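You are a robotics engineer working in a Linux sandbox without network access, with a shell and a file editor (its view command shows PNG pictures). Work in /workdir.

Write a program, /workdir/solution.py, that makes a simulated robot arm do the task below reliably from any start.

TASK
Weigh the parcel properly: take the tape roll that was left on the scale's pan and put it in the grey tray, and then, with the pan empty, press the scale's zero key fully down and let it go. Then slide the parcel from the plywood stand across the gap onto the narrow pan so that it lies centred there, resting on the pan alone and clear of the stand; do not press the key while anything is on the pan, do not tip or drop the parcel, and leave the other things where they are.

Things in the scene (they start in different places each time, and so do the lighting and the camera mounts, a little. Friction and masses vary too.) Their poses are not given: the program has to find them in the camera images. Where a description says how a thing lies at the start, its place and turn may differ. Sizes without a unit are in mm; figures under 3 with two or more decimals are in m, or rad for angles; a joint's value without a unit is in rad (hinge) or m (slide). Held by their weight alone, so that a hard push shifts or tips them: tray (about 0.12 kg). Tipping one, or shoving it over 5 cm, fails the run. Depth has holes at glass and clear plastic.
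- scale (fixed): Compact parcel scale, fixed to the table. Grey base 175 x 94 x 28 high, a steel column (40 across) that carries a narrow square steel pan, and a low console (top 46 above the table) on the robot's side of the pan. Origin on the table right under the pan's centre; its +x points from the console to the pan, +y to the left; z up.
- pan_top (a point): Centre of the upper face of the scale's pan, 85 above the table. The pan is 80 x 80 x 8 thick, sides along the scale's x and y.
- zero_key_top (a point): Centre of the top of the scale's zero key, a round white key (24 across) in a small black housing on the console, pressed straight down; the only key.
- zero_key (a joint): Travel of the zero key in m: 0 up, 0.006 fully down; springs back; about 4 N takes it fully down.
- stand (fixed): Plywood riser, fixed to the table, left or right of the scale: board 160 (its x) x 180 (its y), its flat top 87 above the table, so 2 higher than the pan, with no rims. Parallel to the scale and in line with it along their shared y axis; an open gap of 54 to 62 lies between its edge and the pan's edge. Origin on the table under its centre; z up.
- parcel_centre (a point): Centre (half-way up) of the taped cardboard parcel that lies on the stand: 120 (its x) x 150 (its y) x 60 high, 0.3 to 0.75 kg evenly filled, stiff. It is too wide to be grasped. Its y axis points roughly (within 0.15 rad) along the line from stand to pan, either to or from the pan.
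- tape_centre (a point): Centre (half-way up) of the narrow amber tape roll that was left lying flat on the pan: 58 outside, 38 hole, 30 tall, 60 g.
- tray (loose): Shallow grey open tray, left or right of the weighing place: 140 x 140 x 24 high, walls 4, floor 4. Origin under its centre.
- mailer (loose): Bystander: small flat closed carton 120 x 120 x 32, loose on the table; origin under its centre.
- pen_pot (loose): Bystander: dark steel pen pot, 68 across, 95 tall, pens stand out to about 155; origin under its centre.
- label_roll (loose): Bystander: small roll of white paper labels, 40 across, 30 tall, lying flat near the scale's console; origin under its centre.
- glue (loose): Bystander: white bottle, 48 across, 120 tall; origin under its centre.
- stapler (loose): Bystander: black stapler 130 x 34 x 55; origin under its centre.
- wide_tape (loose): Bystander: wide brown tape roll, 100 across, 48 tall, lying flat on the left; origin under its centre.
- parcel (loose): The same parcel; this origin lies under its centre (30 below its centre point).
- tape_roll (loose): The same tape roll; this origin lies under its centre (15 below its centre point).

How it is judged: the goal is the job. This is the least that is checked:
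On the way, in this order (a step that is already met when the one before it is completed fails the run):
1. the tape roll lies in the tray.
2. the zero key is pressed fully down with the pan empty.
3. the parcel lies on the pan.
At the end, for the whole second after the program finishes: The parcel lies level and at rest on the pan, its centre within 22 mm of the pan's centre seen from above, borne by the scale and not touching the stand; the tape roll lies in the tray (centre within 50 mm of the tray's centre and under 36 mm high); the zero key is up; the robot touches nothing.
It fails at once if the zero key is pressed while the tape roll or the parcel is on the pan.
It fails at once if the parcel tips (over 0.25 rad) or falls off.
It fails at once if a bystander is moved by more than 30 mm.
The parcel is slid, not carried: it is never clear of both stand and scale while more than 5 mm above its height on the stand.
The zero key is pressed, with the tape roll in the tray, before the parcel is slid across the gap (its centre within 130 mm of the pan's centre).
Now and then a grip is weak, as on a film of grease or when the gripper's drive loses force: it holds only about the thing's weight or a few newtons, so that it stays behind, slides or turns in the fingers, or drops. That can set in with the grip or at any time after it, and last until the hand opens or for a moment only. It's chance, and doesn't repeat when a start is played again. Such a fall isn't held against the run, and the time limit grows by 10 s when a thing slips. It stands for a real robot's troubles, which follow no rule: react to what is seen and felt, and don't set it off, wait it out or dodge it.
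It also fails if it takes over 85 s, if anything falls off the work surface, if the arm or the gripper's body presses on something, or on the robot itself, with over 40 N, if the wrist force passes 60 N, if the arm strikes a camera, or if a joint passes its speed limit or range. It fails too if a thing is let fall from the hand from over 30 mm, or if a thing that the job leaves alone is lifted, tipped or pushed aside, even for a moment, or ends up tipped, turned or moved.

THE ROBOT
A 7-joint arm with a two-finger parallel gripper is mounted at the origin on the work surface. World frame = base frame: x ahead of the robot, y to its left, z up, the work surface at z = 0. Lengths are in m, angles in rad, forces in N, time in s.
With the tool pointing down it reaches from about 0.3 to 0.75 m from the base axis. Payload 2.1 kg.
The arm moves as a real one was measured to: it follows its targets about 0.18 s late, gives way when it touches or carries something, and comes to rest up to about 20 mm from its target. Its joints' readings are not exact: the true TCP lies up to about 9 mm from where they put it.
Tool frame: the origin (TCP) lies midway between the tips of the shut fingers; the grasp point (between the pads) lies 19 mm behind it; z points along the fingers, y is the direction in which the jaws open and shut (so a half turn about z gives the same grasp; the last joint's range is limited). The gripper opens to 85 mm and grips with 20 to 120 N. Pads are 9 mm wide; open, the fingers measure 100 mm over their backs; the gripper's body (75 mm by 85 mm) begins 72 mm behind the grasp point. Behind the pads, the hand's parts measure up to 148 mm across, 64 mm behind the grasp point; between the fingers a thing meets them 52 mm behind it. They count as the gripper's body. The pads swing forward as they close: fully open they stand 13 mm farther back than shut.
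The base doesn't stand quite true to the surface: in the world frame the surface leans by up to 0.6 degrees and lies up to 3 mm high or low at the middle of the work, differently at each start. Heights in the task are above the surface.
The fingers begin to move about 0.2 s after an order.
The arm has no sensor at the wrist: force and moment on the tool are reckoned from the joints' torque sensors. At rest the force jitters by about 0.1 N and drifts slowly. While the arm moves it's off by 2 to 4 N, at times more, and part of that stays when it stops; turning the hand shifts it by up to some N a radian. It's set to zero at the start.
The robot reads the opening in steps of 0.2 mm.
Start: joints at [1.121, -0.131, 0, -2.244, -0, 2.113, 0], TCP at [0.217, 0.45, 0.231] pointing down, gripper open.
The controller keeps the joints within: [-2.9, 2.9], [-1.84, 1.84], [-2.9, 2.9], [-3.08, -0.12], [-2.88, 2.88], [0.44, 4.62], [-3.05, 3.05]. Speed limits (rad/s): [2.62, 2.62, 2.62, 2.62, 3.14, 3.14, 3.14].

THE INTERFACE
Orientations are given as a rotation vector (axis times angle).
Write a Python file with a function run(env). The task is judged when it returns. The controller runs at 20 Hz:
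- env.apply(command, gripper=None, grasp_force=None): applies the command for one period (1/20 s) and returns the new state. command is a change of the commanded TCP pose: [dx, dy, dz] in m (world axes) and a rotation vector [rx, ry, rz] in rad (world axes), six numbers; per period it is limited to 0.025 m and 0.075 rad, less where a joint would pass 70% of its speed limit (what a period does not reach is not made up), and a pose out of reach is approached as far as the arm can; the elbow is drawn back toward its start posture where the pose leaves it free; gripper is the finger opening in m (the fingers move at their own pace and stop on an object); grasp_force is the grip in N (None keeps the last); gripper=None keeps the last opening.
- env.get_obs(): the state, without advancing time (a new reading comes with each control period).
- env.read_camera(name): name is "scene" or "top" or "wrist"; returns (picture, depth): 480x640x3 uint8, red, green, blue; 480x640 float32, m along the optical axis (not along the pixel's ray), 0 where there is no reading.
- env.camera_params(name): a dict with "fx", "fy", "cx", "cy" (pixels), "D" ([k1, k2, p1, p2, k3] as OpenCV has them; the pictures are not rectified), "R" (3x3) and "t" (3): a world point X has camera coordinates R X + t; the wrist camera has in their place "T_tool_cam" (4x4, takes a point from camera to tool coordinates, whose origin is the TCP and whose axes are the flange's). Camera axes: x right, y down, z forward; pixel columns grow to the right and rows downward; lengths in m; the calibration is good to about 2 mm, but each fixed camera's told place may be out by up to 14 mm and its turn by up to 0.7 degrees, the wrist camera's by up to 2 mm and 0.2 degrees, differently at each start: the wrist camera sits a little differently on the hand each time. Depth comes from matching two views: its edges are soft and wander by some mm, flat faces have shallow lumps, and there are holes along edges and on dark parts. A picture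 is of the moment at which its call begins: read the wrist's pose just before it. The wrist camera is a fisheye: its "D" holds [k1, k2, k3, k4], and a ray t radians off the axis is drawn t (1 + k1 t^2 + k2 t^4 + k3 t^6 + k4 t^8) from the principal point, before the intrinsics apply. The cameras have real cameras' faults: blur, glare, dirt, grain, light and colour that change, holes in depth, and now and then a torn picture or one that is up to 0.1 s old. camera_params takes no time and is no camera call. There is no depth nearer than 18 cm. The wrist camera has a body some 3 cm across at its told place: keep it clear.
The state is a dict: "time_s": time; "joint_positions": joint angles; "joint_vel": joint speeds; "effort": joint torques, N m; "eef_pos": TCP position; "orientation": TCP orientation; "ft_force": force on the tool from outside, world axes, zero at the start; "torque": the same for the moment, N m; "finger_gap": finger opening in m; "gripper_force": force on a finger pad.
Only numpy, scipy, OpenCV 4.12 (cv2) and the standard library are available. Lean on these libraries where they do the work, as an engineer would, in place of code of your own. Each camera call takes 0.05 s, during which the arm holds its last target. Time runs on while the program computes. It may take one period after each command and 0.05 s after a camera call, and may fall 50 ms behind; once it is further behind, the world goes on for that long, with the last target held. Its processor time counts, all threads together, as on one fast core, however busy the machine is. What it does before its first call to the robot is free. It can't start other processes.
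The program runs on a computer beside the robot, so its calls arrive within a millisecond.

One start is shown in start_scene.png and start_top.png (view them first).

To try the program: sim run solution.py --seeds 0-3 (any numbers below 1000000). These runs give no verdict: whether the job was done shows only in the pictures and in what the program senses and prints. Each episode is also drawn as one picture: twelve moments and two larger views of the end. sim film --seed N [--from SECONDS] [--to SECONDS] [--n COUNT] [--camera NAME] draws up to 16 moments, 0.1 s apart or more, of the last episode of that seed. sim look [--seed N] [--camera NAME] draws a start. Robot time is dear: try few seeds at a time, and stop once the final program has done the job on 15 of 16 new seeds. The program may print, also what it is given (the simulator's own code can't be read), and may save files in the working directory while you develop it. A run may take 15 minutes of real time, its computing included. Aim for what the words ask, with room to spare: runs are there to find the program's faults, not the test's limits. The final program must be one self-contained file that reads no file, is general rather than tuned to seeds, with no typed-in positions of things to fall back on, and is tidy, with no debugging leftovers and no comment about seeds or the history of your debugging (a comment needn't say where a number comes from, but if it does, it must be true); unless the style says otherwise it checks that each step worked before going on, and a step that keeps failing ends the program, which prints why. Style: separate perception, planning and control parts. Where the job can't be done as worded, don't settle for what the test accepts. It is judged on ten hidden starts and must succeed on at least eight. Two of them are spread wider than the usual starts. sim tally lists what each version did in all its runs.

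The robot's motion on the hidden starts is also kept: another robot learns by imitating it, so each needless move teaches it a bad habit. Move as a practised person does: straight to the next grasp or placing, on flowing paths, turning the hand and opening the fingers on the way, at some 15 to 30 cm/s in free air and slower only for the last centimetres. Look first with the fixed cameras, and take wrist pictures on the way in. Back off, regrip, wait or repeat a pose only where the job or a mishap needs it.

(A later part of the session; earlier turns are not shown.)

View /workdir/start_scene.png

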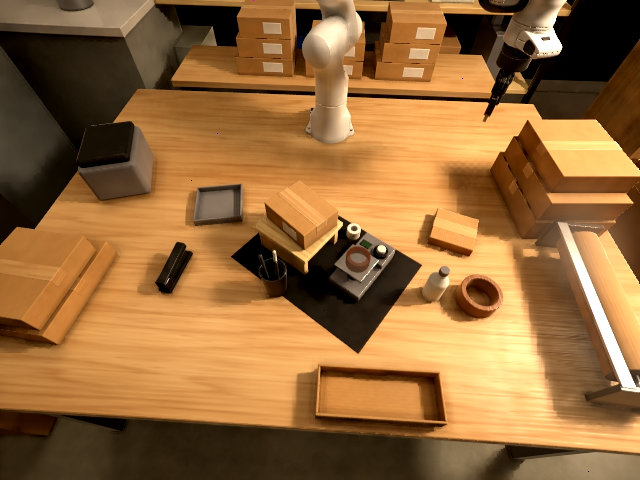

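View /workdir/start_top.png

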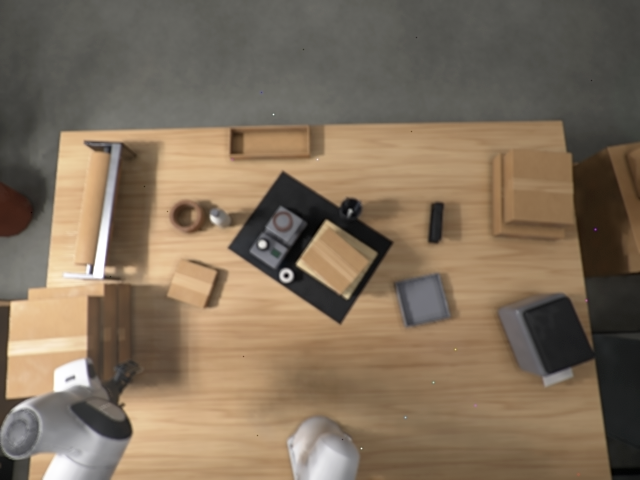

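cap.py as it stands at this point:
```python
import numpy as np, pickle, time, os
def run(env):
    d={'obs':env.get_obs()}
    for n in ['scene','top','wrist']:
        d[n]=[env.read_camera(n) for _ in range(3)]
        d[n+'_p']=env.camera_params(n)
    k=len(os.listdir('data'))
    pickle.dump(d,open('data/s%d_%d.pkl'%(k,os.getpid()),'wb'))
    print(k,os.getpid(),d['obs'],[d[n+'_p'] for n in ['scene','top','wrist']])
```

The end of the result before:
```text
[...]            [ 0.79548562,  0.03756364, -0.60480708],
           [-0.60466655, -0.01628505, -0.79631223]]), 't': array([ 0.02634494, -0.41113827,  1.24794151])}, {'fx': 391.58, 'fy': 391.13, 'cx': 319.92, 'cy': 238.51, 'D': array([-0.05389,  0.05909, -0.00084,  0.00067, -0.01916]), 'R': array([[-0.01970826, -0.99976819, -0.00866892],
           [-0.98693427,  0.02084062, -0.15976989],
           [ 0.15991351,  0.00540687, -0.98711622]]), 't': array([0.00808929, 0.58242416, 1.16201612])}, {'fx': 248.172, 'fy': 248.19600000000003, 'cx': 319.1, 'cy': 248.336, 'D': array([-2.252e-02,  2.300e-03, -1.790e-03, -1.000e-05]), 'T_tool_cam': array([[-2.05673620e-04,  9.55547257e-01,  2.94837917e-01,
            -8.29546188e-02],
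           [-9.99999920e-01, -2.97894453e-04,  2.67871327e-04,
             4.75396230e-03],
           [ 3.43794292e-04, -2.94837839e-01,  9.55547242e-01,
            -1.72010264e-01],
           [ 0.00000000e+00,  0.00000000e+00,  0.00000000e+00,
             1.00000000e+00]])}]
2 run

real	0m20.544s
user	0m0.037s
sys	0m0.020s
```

```bash
cd /workdir; sed -i 's/^    print.*/    print(k)/' cap.py; sed -i "s/s%d_%d.pkl'%(k,os.getpid())/s%d.pkl'%k/" cap.py; mv data/s0_* data/s0.pkl; mv data/s1_* data/s1.pkl; time sim run cap.py --seeds 2-15 | grep -v peaks | tr '\n' ' '; ls data pics
```

```text
seed 2: ran (1.82 s, 0.07 s of it while the program computed)   printed:     5 seed 3: ran (1.81 s, 0.06 s of it while the program computed)   printed:     3 seed 4: ran (1.75 s)   printed:     4 seed 5: ran (1.8 s, 0.05 s of it while the program computed)   printed:     2 seed 6: ran (1.75 s)   printed:     7 seed 7: ran (1.75 s)   printed:     6 seed 8: ran (1.75 s)   printed:     8 seed 9: ran (1.75 s)   printed:     9 seed 10: ran (1.75 s)   printed:     11 seed 11: ran (1.75 s)   printed:     10 seed 12: ran (1.75 s)   printed:     12 seed 13: ran (1.75 s)   printed:     13 seed 14: ran (1.75 s)   printed:     14 seed 15: ran (1.75 s)   printed:     15 14 run data:
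s0.pkl
s1.pkl
s10.pkl
s11.pkl
s12.pkl
s13.pkl
s14.pkl
s15.pkl
s2.pkl
s3.pkl
s4.pkl
s5.pkl
s6.pkl
s7.pkl
s8.pkl
s9.pkl

pics:

real	1m9.632s
user	0m0.057s
sys	0m0.015s
```

```bash
cd /workdir; ls -la . pics; cat > v1.py <<'E'
import pickle,cv2,numpy as np
for cam,box in (('scene',(130,110,530,410)),('top',(120,100,520,400))):
    ims=[]
    for k in range(16):
        d=pickle.load(open(f'data/s{k}.pkl','rb'))
        im=d[cam][0][0][box[1]:box[3],box[0]:box[2],::-1].copy()
        cv2.putText(im,str(k),(5,20),0,.7,(0,255,0),2)
        ims.append(im)
    cv2.imwrite(f'm_{cam}.png',np.vstack([np.hstack(ims[i:i+4]) for i in range(0,16,4)]))
d=pickle.load(open(f'data/s0.pkl','rb'))
rows=[]
for c in ['scene','top','wrist']:
    im,z=d[c][0]
    zz=cv2.applyColorMap(np.clip(z/1.6*255*3%256,0,255).astype('uint8'),cv2.COLORMAP_TURBO); zz[z==0]=0
    rows.append(np.hstack([im[...,::-1],zz]))
cv2.imwrite('m_d.png',np.vstack(rows))
E
python3 v1.py
```

View /workdir/m_scene.png

View /workdir/m_top.png

View /workdir/m_d.png

```text
.:
total 644
drwxr-xr-x  4 agent agent   4096 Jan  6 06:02 .
drwxr-xr-x 23 root  root    4096 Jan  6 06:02 ..
-rw-r--r--  1 agent agent    298 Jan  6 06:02 cap.py
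drwxr-xr-x  2 agent agent   4096 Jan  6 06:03 data
drwxr-xr-x  2 agent agent   4096 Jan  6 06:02 pics
-rw-r--r--  1 agent agent 346618 Jan  1  1970 start_scene.png
-rw-r--r--  1 agent agent 289947 Jan  1  1970 start_top.png

pics:
total 8
drwxr-xr-x 2 agent agent 4096 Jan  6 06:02 .
drwxr-xr-x 4 agent agent 4096 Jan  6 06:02 ..
```

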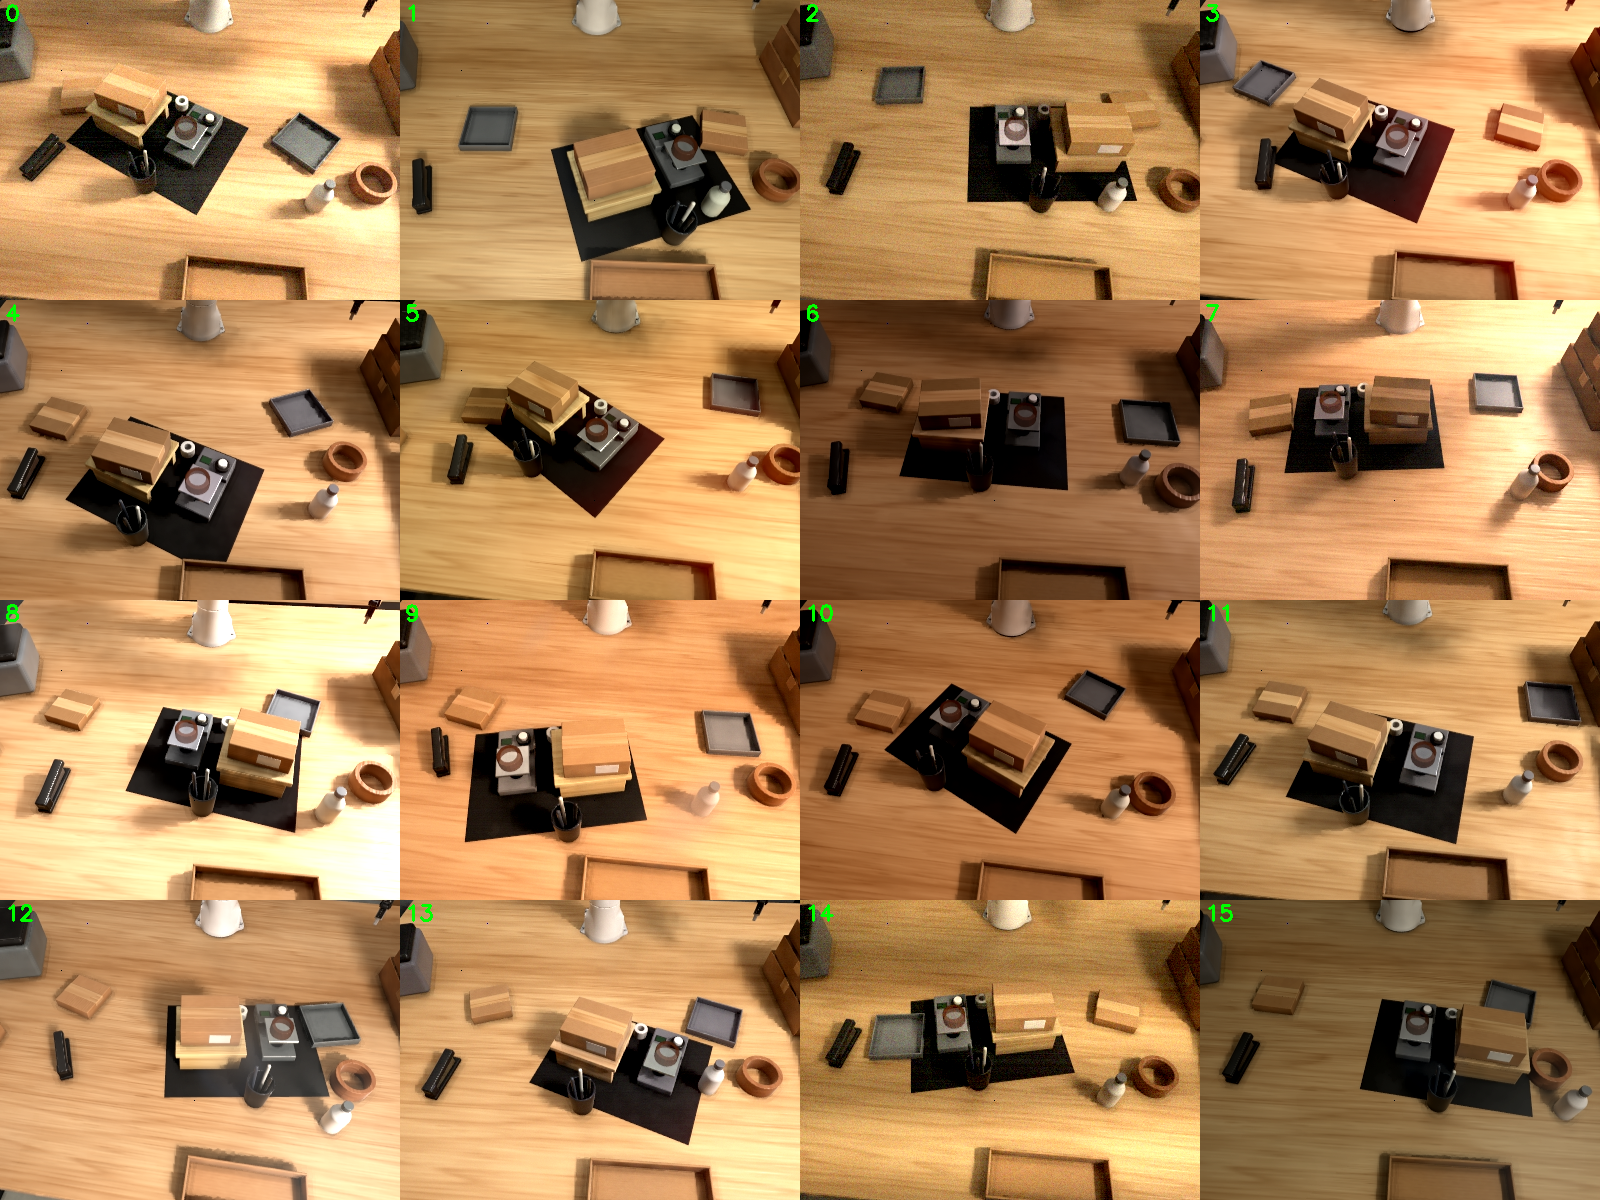

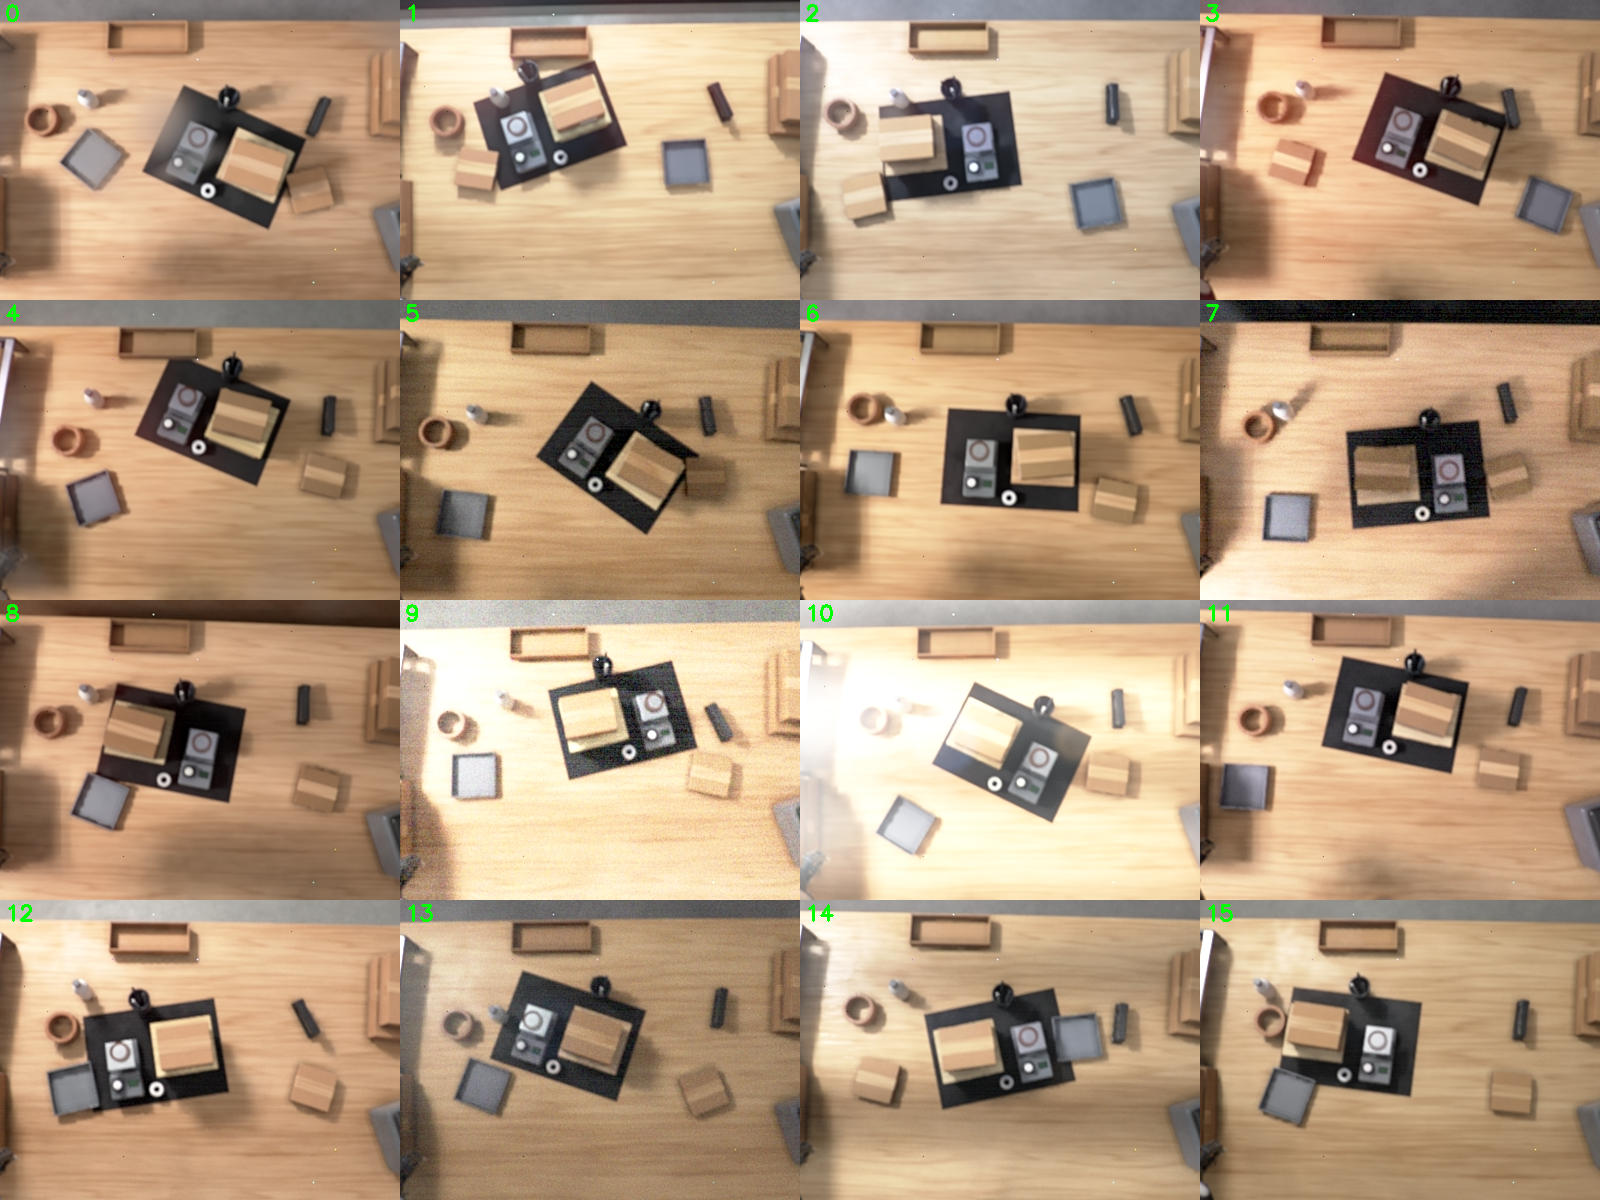

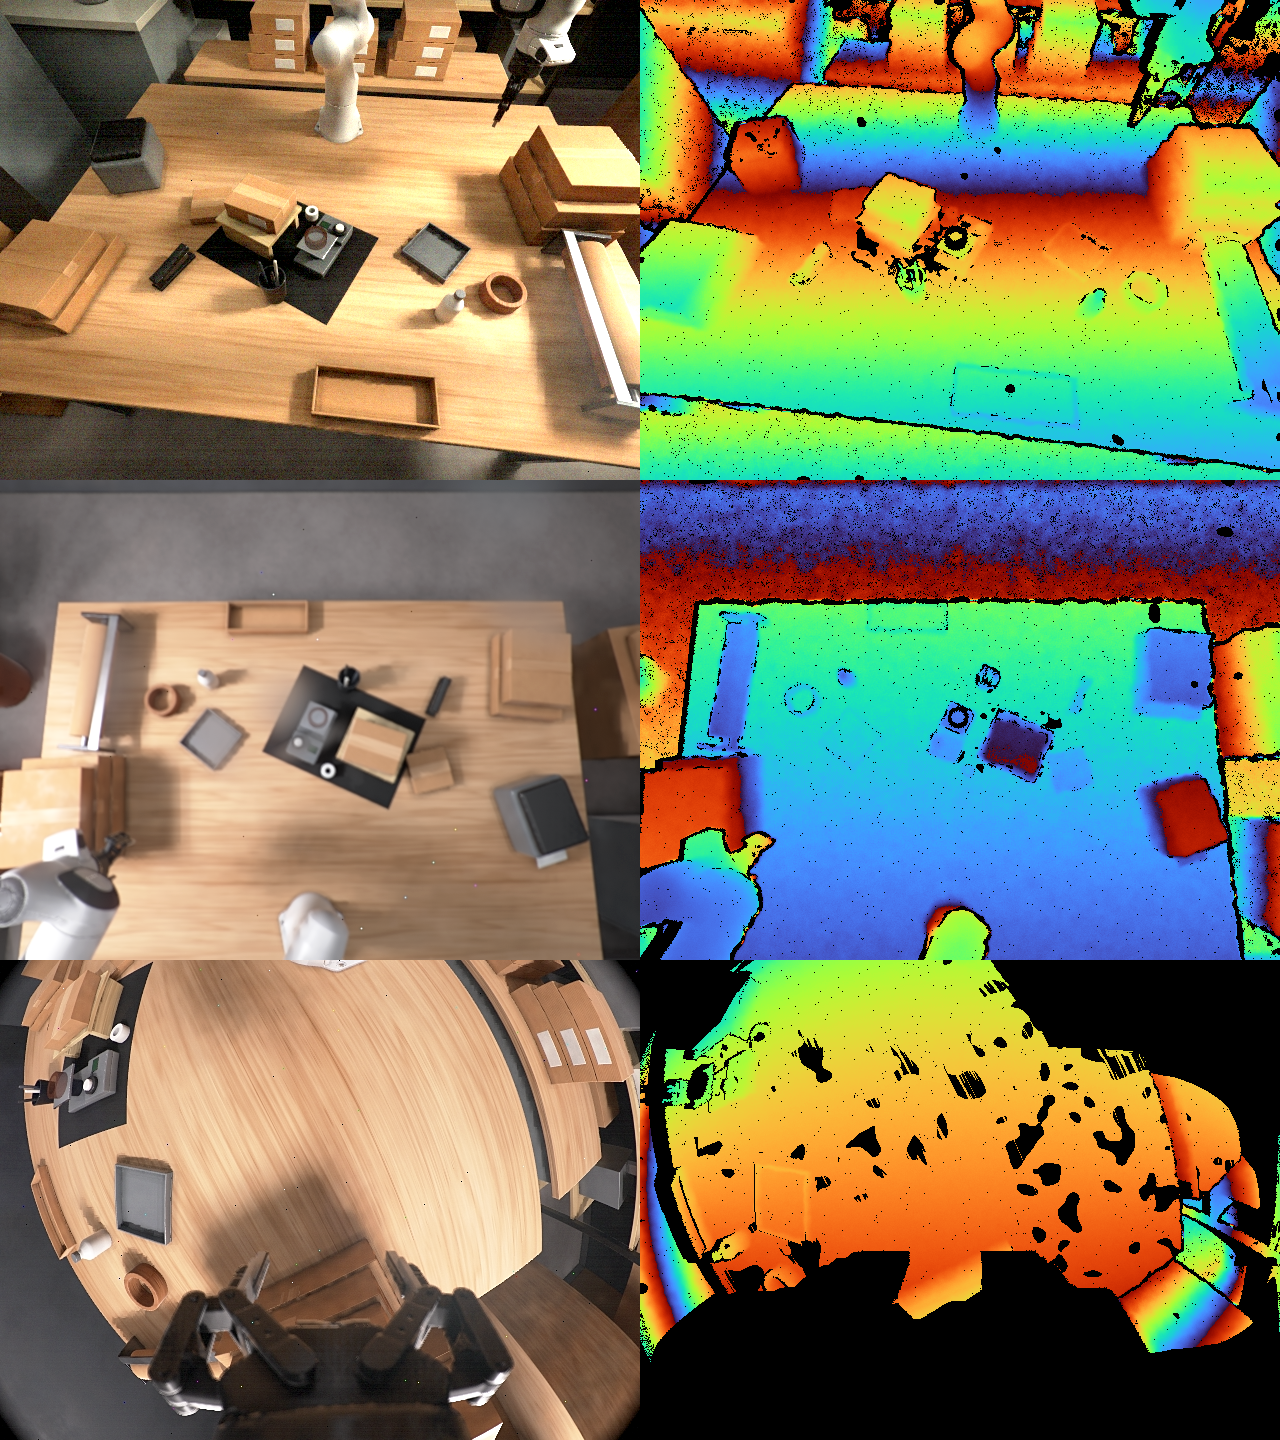

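```bash
cd /workdir; cat > common.py <<'E'
import pickle,cv2,numpy as np
from scipy.spatial.transform import Rotation as Rot
def rays(p):
    K=np.array([[p['fx'],0,p['cx']],[0,p['fy'],p['cy']],[0,0,1]])
    u,v=np.meshgrid(np.arange(640.),np.arange(480.))
    px=np.stack([u,v],-1).reshape(-1,1,2)
    n=cv2.fisheye.undistortPoints(px,K,p['D']) if 'T_tool_cam' in p else cv2.undistortPoints(px,K,p['D'])
    return np.concatenate([n.reshape(480,640,2),np.ones((480,640,1))],-1).astype('f4')
def cloud(p,z,r):
    return (r*z[...,None]-p['t'])@p['R']
E
cat > v2.py <<'E'
from common import *
R={}
rows=[]
for k in [0,2,8,10,14,15]:
    d=pickle.load(open(f'data/s{k}.pkl','rb'))
    row=[]
    for c in ['scene','top']:
        p=d[c+'_p']; r=R.setdefault(c,rays(p))
        im,z=d[c][0]; P=cloud(p,z,r); ok=z>0
        m=ok&(P[...,0]>.15)&(P[...,0]<.8)&(abs(P[...,1])<.5)&(abs(P[...,2])<.03)
        Q=P[m]
        for it in range(5):
            co=np.linalg.lstsq(np.c_[Q[:,:2],np.ones(len(Q))],Q[:,2],rcond=None)[0]
            e=Q[:,2]-Q[:,:2]@co[:2]-co[2]; Q=Q[abs(e)<2.5*e.std()]
        print(k,c,co.round(4),e.std().round(4))
        P[...,2]-=P[...,:2]@co[:2]+co[2]
        Q=P[ok]; Q=Q[np.argsort(Q[:,2])]
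        H=np.full((200,330),-1.,'f4')
        i=((.8-Q[:,0])/.003).astype(int); j=((.5-Q[:,1])/.003).astype(int); g=(i>=0)&(i<200)&(j>=0)&(j<330)
        H[i[g],j[g]]=Q[g,2]
        v=cv2.applyColorMap(np.clip((H+.01)/.17*255,0,255).astype('uint8'),cv2.COLORMAP_TURBO); v[H==-1]=0
        row.append(cv2.resize(v,None,fx=1.5,fy=1.5,interpolation=0))
    rows.append(np.hstack(row))
cv2.imwrite('m.png',np.hstack([np.vstack(rows[:3]),np.vstack(rows[3:])]))
E
python3 v2.py
```

View /workdir/m.png

```text
0 scene [-0.0072  0.0142  0.0204] 0.0023
0 top [-0.0026  0.0079  0.0057] 0.0033
2 scene [-0.0052  0.0035  0.0041] 0.0024
2 top [-0.      0.0092 -0.0055] 0.0034
8 scene [ 0.0033 -0.0086 -0.0092] 0.0024
8 top [-0.0036 -0.0001  0.01  ] 0.0035
10 scene [-0.0009 -0.0062 -0.0051] 0.0024
10 top [-0.003  -0.0043  0.0012] 0.0036
14 scene [ 0.0067  0.007  -0.0048] 0.0024
14 top [ 0.0064 -0.0053 -0.0011] 0.0034
15 scene [ 0.0036  0.0162 -0.0145] 0.0023
15 top [-0.003   0.015  -0.0036] 0.0035
```

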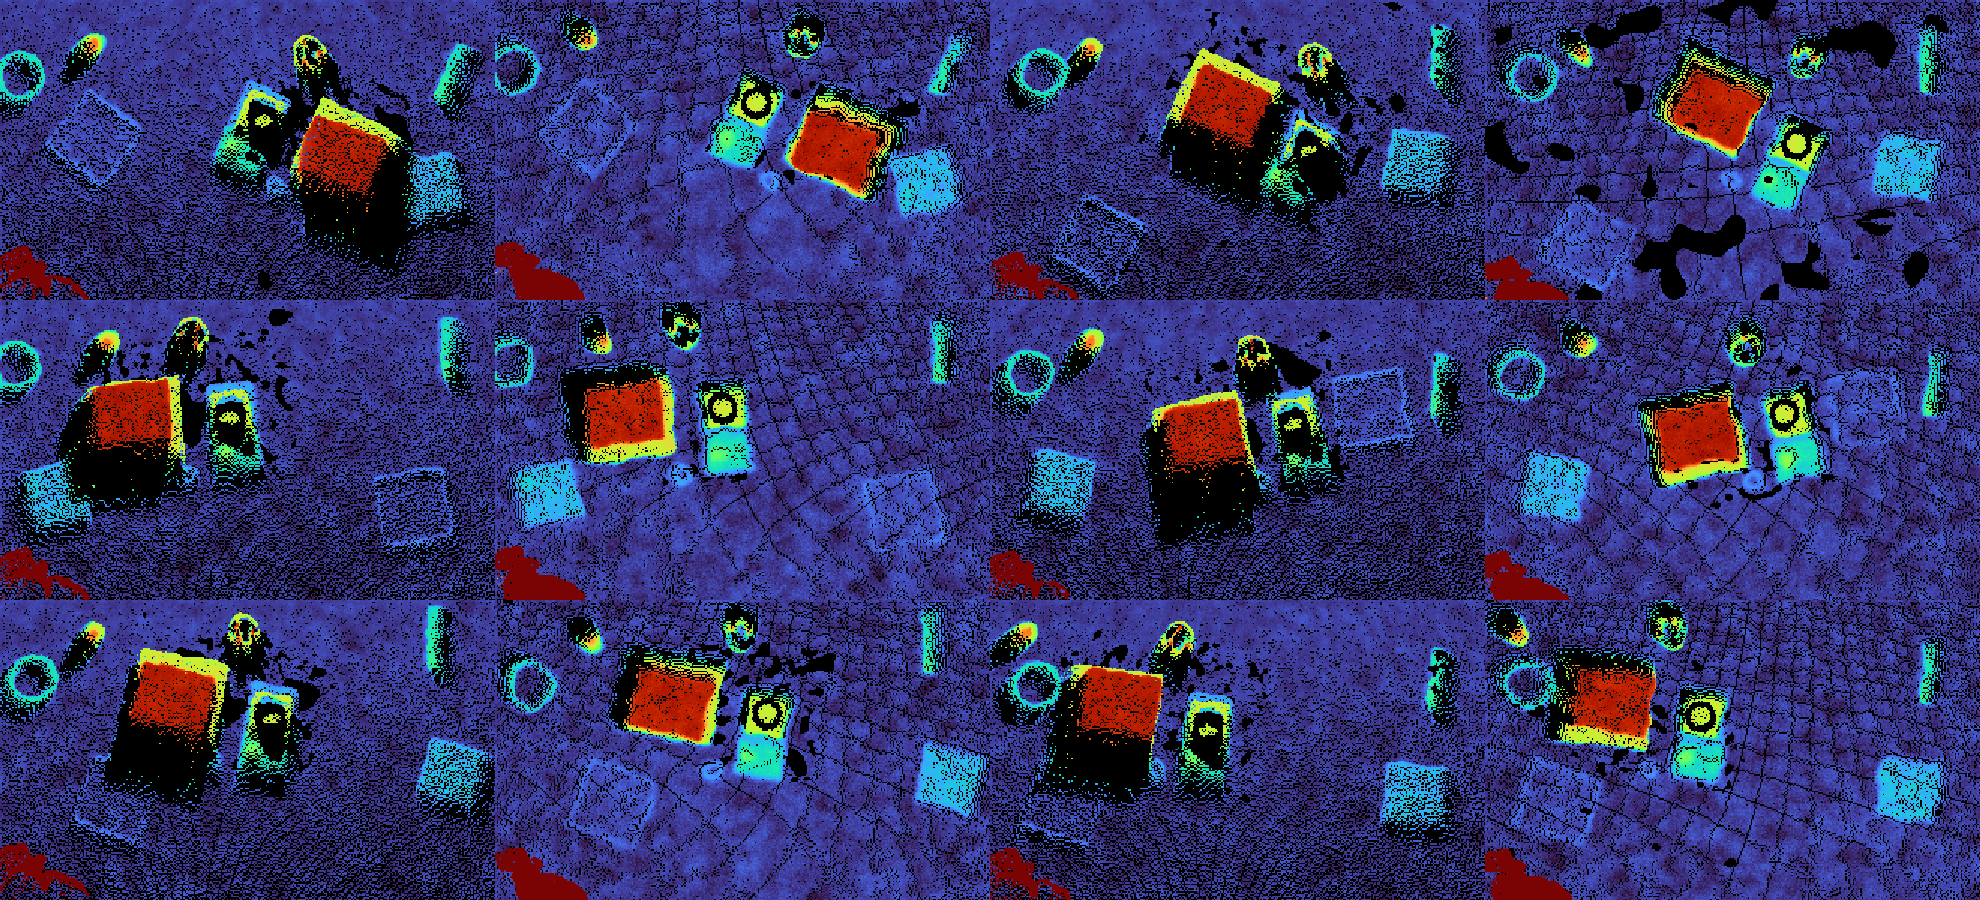

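```bash
cd /workdir; cat > v3.py <<'E'
from common import *
R={}
ims=[]
for k in range(16):
    d=pickle.load(open(f'data/s{k}.pkl','rb'))
    row=[]
    for c in ['scene','top']:
        p=d[c+'_p']
        K=np.array([[p['fx'],0,p['cx']],[0,p['fy'],p['cy']],[0,0,1]])
        X,Y=np.meshgrid(.8-np.arange(170)*.004,.55-np.arange(275)*.004,indexing='ij')
        P=np.stack([X,Y,X*0+.015],-1).reshape(-1,3)
        uv=cv2.projectPoints(P,cv2.Rodrigues(p['R'])[0],p['t'],K,p['D'])[0].reshape(170,275,2).astype('f4')
        im=cv2.remap(cv2.GaussianBlur(d[c][0][0],(0,0),1),uv,None,1).astype('f4')
        ch=(im[...,0]-im[...,2])/(im[...,0]+im[...,2]+20)
        print(k,c,np.median(ch).round(2),np.median(im,(0,1)))
        row.append(np.clip(128+ch/np.median(ch)*100,0,255).astype('uint8'))
    ims.append(np.hstack(row))
ims+=[ims[0]*0]*2
cv2.imwrite('m.png',np.vstack([np.hstack(ims[i:i+3]) for i in range(0,18,3)]))
E
python3 v3.py
```

View /workdir/m.png

```text
0 scene 0.3 [218. 163. 109.]
0 top 0.2 [186. 150. 121.]
1 scene 0.35 [154. 115.  68.]
1 top 0.17 [218. 185. 149.]
2 scene 0.37 [174. 128.  73.]
2 top 0.12 [212. 187. 161.]
3 scene 0.33 [209. 152.  99.]
3 top 0.22 [193. 153. 119.]
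4 scene 0.32 [192. 141.  93.]
4 top 0.23 [170. 135. 102.]
5 scene 0.39 [188. 138.  78.]
5 top 0.24 [172. 137. 100.]
6 scene 0.41 [106.  66.  37.]
6 top 0.24 [189. 151. 113.]
7 scene 0.31 [198. 137.  89.]
7 top 0.2 [199. 159. 128.]
8 scene 0.25 [241. 185. 129.]
8 top 0.23 [161. 125.  97.]
9 scene 0.4 [239. 158.  96.]
9 top 0.13 [252. 228. 185.]
10 scene 0.43 [160. 101.  55.]
10 top 0.07 [255. 243. 210.]
11 scene 0.34 [179. 133.  82.]
11 top 0.21 [206. 163. 128.]
12 scene 0.31 [200. 148. 100.]
12 top 0.22 [201. 157. 122.]
13 scene 0.32 [221. 164. 107.]
13 top 0.21 [164. 133. 101.]
14 scene 0.4 [170. 124.  67.]
14 top 0.18 [181. 153. 121.]
15 scene 0.36 [110.  82.  46.]
15 top 0.21 [177. 146. 111.]
```

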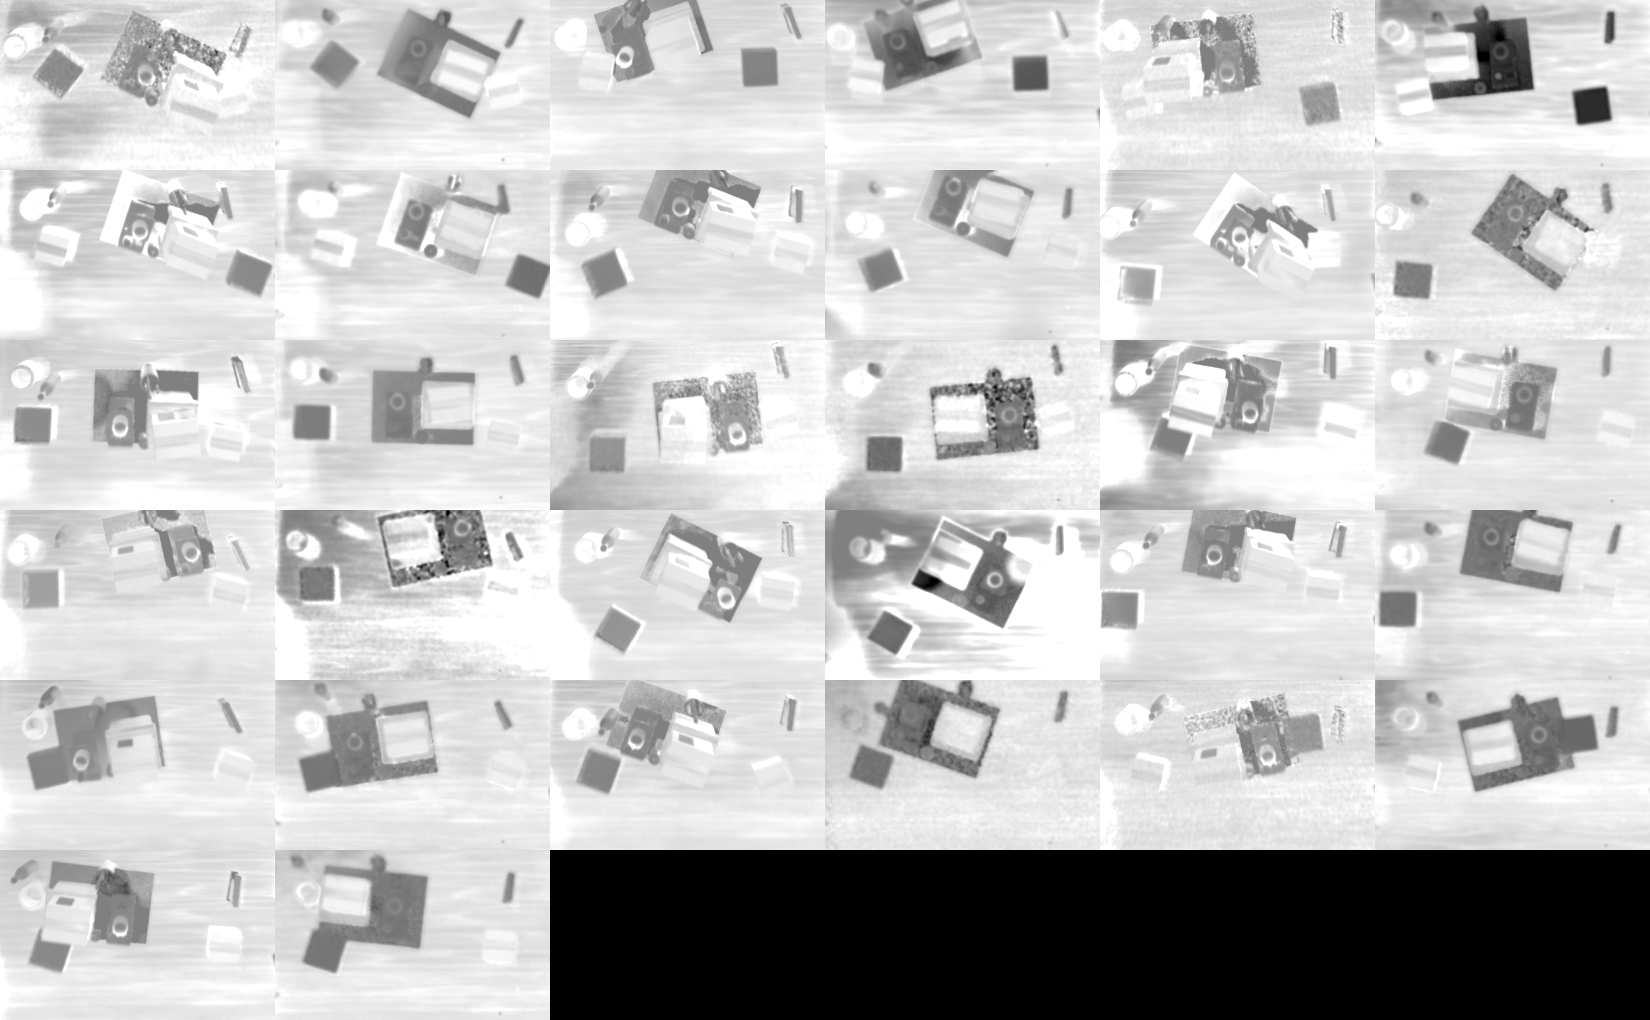

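```bash
cd /workdir; cat > p_head.py <<'E'
"""Weigh a parcel: clear the scale's pan, zero the scale, slide the parcel onto the pan.

Perception turns pictures into poses, planning turns poses into hand paths, control follows
the paths and feels for contact, and Job strings the steps together and checks each one.
Lengths are in m; a planar pose is (x, y, yaw).
"""
from dataclasses import dataclass

import cv2
import numpy as np
from scipy.interpolate import BSpline
from scipy.optimize import least_squares
from scipy.spatial.transform import Rotation

cv2.setNumThreads(1)

# Sizes of the things; heights are above the table.
PAN_SIDE, PAN_Z = 0.080, 0.085
STAND_SIZE, STAND_Z, STAND_OFFSET = (0.160, 0.180), 0.087, 0.188
PARCEL_SIZE, PARCEL_HEIGHT = (0.120, 0.150), 0.060
PARCEL_Z = STAND_Z + PARCEL_HEIGHT
TAPE_RADIUS, TAPE_HOLE, TAPE_HEIGHT = 0.029, 0.019, 0.030
TRAY_SIDE, TRAY_Z, TRAY_FLOOR = 0.140, 0.024, 0.004
CONSOLE_Z, KEY_RADIUS = 0.046, 0.012


class StepFailed(Exception):
    """A step of the job could not be done."""


def rot2(angle):
    c, s = np.cos(angle), np.sin(angle)
    return np.array([[c, -s], [s, c]])


def wrap(angle, period=2 * np.pi):
    return (angle + period / 2) % period - period / 2


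def to_world(pose, xy):
    return np.asarray(xy) @ rot2(pose[2]).T + pose[:2]


def to_local(pose, xy):
    return (np.asarray(xy) - pose[:2]) @ rot2(pose[2])


E
cat > p_coarse.py <<'E'
# ---------------------------------------------------------------------------------------------
# Perception
# ---------------------------------------------------------------------------------------------

class Lens:
    """Intrinsics of one camera."""

    def __init__(self, params):
        self.K = np.array([[params["fx"], 0, params["cx"]], [0, params["fy"], params["cy"]], [0, 0, 1]])
        self.D = np.asarray(params["D"], float)
        self.fisheye = "T_tool_cam" in params
        pixels = np.stack(np.meshgrid(np.arange(640.0), np.arange(480.0)), -1).reshape(-1, 1, 2)
        flat = (cv2.fisheye if self.fisheye else cv2).undistortPoints(pixels, self.K, self.D)
        self.rays = np.dstack([flat.reshape(480, 640, 2), np.ones((480, 640))]).astype(np.float32)

    def project(self, points):
        flat = points[:, :2] / np.maximum(points[:, 2:], 1e-3)
        if self.fisheye:
            return cv2.fisheye.distortPoints(flat[:, None], self.K, self.D)[:, 0]
        r2 = np.sum(flat ** 2, 1, keepdims=True)
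        k1, k2, p1, p2, k3 = self.D
        tangential = np.array([p2, p1])
        bent = flat * (1 + r2 * (k1 + r2 * (k2 + r2 * k3)) + 2 * flat @ tangential[:, None]) + r2 * tangential
        return bent * self.K.diagonal()[:2] + self.K[:2, 2]


@dataclass
class View:
    """One picture with the pose (camera to world) from which it was taken."""
    lens: Lens
    picture: np.ndarray
    depth: np.ndarray
    R: np.ndarray
    origin: np.ndarray

    def project(self, points):
        return self.lens.project((points - self.origin) @ self.R)

    def cloud(self, stride=1):
        depth, rays = self.depth[::stride, ::stride], self.lens.rays[::stride, ::stride]
        seen = depth > 0
        return (rays[seen] * depth[seen, None]) @ self.R.T + self.origin

    def level(self):
        """Correct the pose so that the table lies in the plane z = 0."""
        points = self.cloud(4)
        points = points[(abs(points[:, 0] - 0.5) < 0.35) & (abs(points[:, 1]) < 0.5) & (abs(points[:, 2]) < 0.045)]
        design = np.c_[points[:, :2] - (0.5, 0), np.ones(len(points))]
        keep = np.ones(len(points), bool)
        for _ in range(5):
            plane = np.linalg.lstsq(design[keep], points[keep, 2], rcond=None)[0]
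            error = abs(design @ plane - points[:, 2])
            keep = error < 2.5 * error[keep].mean()
        turn = Rotation.from_rotvec([-plane[1], plane[0], 0]).as_matrix()
        self.R = turn @ self.R
        self.origin = turn @ (self.origin - (0.5, 0, plane[2])) + (0.5, 0, 0)
        return self


class Grid:
    """A map of part of the table: columns run along x and rows along y."""

    def __init__(self, centre, half_size, cell):
        self.cell = cell
        self.corner = np.asarray(centre, float) - half_size
        self.size = (np.round(2 * np.broadcast_to(half_size, 2) / cell) + 1).astype(int)
        self.xy = self.corner + cell * np.stack(np.meshgrid(*map(np.arange, self.size)), -1)

    def heights(self, points):
        """Height of the highest point in each cell, NaN where there is none."""
        index = np.round((points[:, :2] - self.corner) / self.cell).astype(int)
        inside = np.all((index >= 0) & (index < self.size), 1)
        heights = np.full(self.size[::-1], np.nan, np.float32)
        np.fmax.at(heights, (index[inside, 1], index[inside, 0]), points[inside, 2].astype(np.float32))
        return heights

    def pixels(self, view, z):
        points = np.dstack([self.xy, np.full(self.xy.shape[:2], z)]).reshape(-1, 3)
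        return view.project(points).reshape(self.xy.shape).astype(np.float32)

    def colours(self, view, z):
        """The picture as it would lie on the plane at height z."""
        return cv2.remap(view.picture, self.pixels(view, z), None, cv2.INTER_LINEAR).astype(np.float32)

    def box(self, yaw, size, centre=(0, 0), reach=0.13):
        """Kernel that is 1 on a rectangle given in a frame turned by yaw."""
        steps = np.arange(-round(reach / self.cell), round(reach / self.cell) + 1) * self.cell
        local = np.stack(np.meshgrid(steps, steps), -1) @ rot2(yaw) - centre
        inside = np.clip((np.multiply(size, 0.5) - abs(local)) / self.cell + 0.5, 0, 1)
        return inside.prod(-1).astype(np.float32)

    def best(self, score_at, yaws):
        """Pose with the highest score, and that score; score_at(yaw) gives a map of scores."""
        found = []
        for yaw in yaws:
            _, score, _, (column, row) = cv2.minMaxLoc(score_at(yaw))
            found.append((np.array([*self.xy[row, column], yaw]), score))
        return max(found, key=lambda item: item[1])


def cover(image, kernel):
    """Mean of the image under the kernel, for each place of the kernel."""
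    return cv2.filter2D(image.astype(np.float32), -1, kernel / kernel.sum(), borderType=cv2.BORDER_CONSTANT)


def at_level(heights, z, tolerance):
    """+1 where the surface lies at height z, -1 where it does not, 0 where it is not seen."""
    return np.where(np.isnan(heights), 0, np.where(abs(heights - z) < tolerance, 1, -1)).astype(np.float32)


def warmth(colours):
    """Red against blue: high on wood, cardboard and amber, near zero on grey."""
    return (colours[..., 0] - colours[..., 2]) / (colours[..., 0] + colours[..., 2] + 20)


WORK_AREA = ((0.53, 0.0), np.array([0.40, 0.64]))


def find_parcel(points, grid, yaws):
    """Rough pose of the parcel's top in a point cloud, and a score up to 1."""
    top = at_level(grid.heights(points), PARCEL_Z, 0.016)

    def score_at(yaw):
        face = grid.box(yaw, PARCEL_SIZE)
        border = grid.box(yaw, np.add(PARCEL_SIZE, 0.05)) - face
        return cover(top, face) - 2 * cover(top > 0, border)
    return grid.best(score_at, yaws)


def find_scale(points, parcel):
    """Rough pose of the scale, which stands to the left or right of the parcel."""
    found = []
    for side in (-1, 1):
        grid = Grid(to_world(parcel, (0, side * STAND_OFFSET)), 0.18, 0.004)
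        heights = grid.heights(points)
        pan, console = at_level(heights, PAN_Z, 0.016), at_level(heights, CONSOLE_Z + 0.003, 0.018)
        near = np.linalg.norm(grid.xy - grid.xy.mean((0, 1)), axis=-1) < 0.08

        def score_at(yaw):
            outline = grid.box(yaw, (0.195, 0.104), (-0.035, 0), 0.17)
            border = grid.box(yaw, (0.235, 0.144), (-0.035, 0), 0.17) - outline
            return near * (cover(pan, grid.box(yaw, (PAN_SIDE, PAN_SIDE)))
                           + cover(console, grid.box(yaw, (0.066, 0.088), (-0.083, 0)))
                           - cover(heights > 0.035, border))
        found.append(grid.best(score_at, parcel[2] + np.linspace(-0.24, 0.24, 9)))
    return max(found, key=lambda item: item[1])


def find_tray(views, scale, parcel):
    """Rough pose of the tray: a low, mid-grey square."""
    grid = Grid(*WORK_AREA, 0.006)
    greys = []
    for view in views:
        colours = cv2.GaussianBlur(grid.colours(view, TRAY_Z / 2), (0, 0), 0.7)
        warm, light = warmth(colours), colours.mean(-1)
        wood_light = cv2.medianBlur(light.astype(np.uint8), 61).clip(0.7 * np.median(light))
        greys.append(np.clip(1.6 - 2 * warm / max(np.median(warm), 0.06), 0, 1)
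                     * np.clip((light / wood_light - 0.12) / 0.12, 0, 1) * np.clip((245 - light) / 20, 0, 1))
    heights = grid.heights(views[0].cloud())
    taken = ((heights > 0.035) | np.all(abs(to_local(scale, grid.xy) + (0.035, 0)) < (0.10, 0.06), -1)
             | np.all(abs(to_local(parcel, grid.xy)) < 0.08, -1))
    grey = np.where(taken, 0, np.average(greys, 0, weights=(2, 1)))

    def score_at(yaw):
        face = grid.box(yaw, (TRAY_SIDE, TRAY_SIDE))
        return cover(grey - 0.5 * taken, face) - cover(grey, grid.box(yaw, (0.19, 0.19)) - face)
    return grid.best(score_at, np.arange(-0.75, 0.8, 0.15))


E
cat > v4.py <<'E'
import pickle,time
exec(open('p_head.py').read()+open('p_coarse.py').read())
L={};ims=[]
def draw(im,v,pose,size,z,c=(0,255,0)):
    P=to_world(pose,np.array([[1,1],[1,-1],[-1,-1],[-1,1]])*np.array(size)/2)
    cv2.polylines(im,[(v.project(np.c_[P,[z]*4])*16).astype('i4')],True,c,1,cv2.LINE_AA,4)
for k in range(16):
    d=pickle.load(open(f'data/s{k}.pkl','rb'))
    V=[]
    for c in ['top','scene']:
        p=d[c+'_p']
        if c not in L: L[c]=Lens(p)
        V.append(View(L[c],*d[c][0],p['R'].T,-p['R'].T@p['t']).level())
    t=time.time()
    pts=V[0].cloud()
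    pa,s1=find_parcel(pts,Grid(*WORK_AREA,.006),np.arange(-.9,.91,.1))
    pa,s1=find_parcel(pts,Grid(pa[:2],.13,.004),pa[2]+np.linspace(-.09,.09,7))
    sc,s2=find_scale(pts,pa)
    tr,s3=find_tray(V,sc,pa)
    print(k,pa.round(3),round(s1,2),sc.round(3),round(s2,2),tr.round(3),round(s3,2),to_local(sc,pa[:2]).round(3),round(time.time()-t,2))
    im=V[0].picture[...,::-1].copy()
    draw(im,V[0],pa,PARCEL_SIZE,PARCEL_Z);draw(im,V[0],sc,(.08,.08),PAN_Z);draw(im,V[0],tr,(.14,.14),.024)
    ims.append(im[100:400,120:520])
cv2.imwrite('m.png',np.vstack([np.hstack(ims[i:i+4]) for i in range(0,16,4)]))
E
OMP_NUM_THREADS=1 python3 v4.py
```

View /workdir/m.png

```text
0 [ 0.5  -0.18 -0.33] 0.86 [ 0.593 -0.018 -0.39 ] 1.39 [ 0.538  0.308 -0.6  ] 0.76 [-0.024 -0.185] 1.33
1 [0.674 0.07  0.33 ] 0.8 [0.617 0.252 0.33 ] 1.33 [ 0.514 -0.28   0.   ] 0.77 [-0.005 -0.19 ] 1.29
2 [0.572 0.24  0.13 ] 0.83 [0.58  0.042 0.07 ] 1.26 [ 0.382 -0.322  0.15 ] 0.81 [0.006 0.199] 1.3
3 [ 0.554 -0.192 -0.34 ] 0.84 [ 0.613 -0.015 -0.28 ] 1.21 [ 0.376 -0.46  -0.3  ] 0.82 [-0.007 -0.187] 1.25
4 [ 0.642 -0.126 -0.26 ] 0.84 [ 0.71   0.044 -0.32 ] 1.27 [0.4   0.332 0.45 ] 0.85 [-0.011 -0.183] 1.21
5 [ 0.506 -0.164 -0.47 ] 0.86 [ 0.607 -0.004 -0.59 ] 1.36 [ 0.364  0.398 -0.15 ] 0.72 [ 0.005 -0.189] 1.26
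6 [ 0.528 -0.134  0.13 ] 0.86 [0.536 0.056 0.01 ] 1.39 [0.472 0.404 0.   ] 0.83 [-0.01 -0.19] 1.2
7 [ 0.494  0.018 -0.07 ] 0.85 [ 0.501 -0.182  0.05 ] 1.45 [0.346 0.32  0.   ] 0.75 [0.003 0.2  ] 1.26
8 [ 0.594  0.15  -0.23 ] 0.86 [ 0.567 -0.041 -0.17 ] 1.42 [ 0.394  0.266 -0.3  ] 0.77 [-0.006  0.193] 1.33
9 [0.666 0.016 0.13 ] 0.86 [ 0.702 -0.182  0.19 ] 1.34 [0.508 0.392 0.   ] 0.58 [0.002 0.202] 1.24
10 [ 0.582  0.036 -0.46 ] 0.82 [ 0.511 -0.128 -0.46 ] 1.33 [ 0.31  0.29 -0.6 ] 0.77 [-0.009  0.179] 1.26
11 [ 0.642 -0.102 -0.27 ] 0.85 [ 0.672  0.079 -0.21 ] 1.23 [0.406 0.464 0.   ] 0.81 [ 0.008 -0.183] 1.26
12 [0.554 0.028 0.13 ] 0.86 [0.534 0.222 0.19 ] 1.29 [0.436 0.38  0.3  ] 0.62 [-0.017 -0.195] 1.17
13 [ 0.588  0.016 -0.3  ] 0.88 [ 0.648  0.188 -0.3  ] 1.4 [ 0.448  0.362 -0.45 ] 0.75 [-0.006 -0.182] 1.29
14 [0.53  0.076 0.17 ] 0.86 [ 0.57  -0.113  0.17 ] 1.34 [ 0.586 -0.262  0.15 ] 0.69 [-0.007  0.193] 1.24
15 [ 0.6    0.246 -0.19 ] 0.84 [ 0.568  0.065 -0.13 ] 1.31 [ 0.394  0.356 -0.3  ] 0.68 [0.008 0.183] 1.2
```

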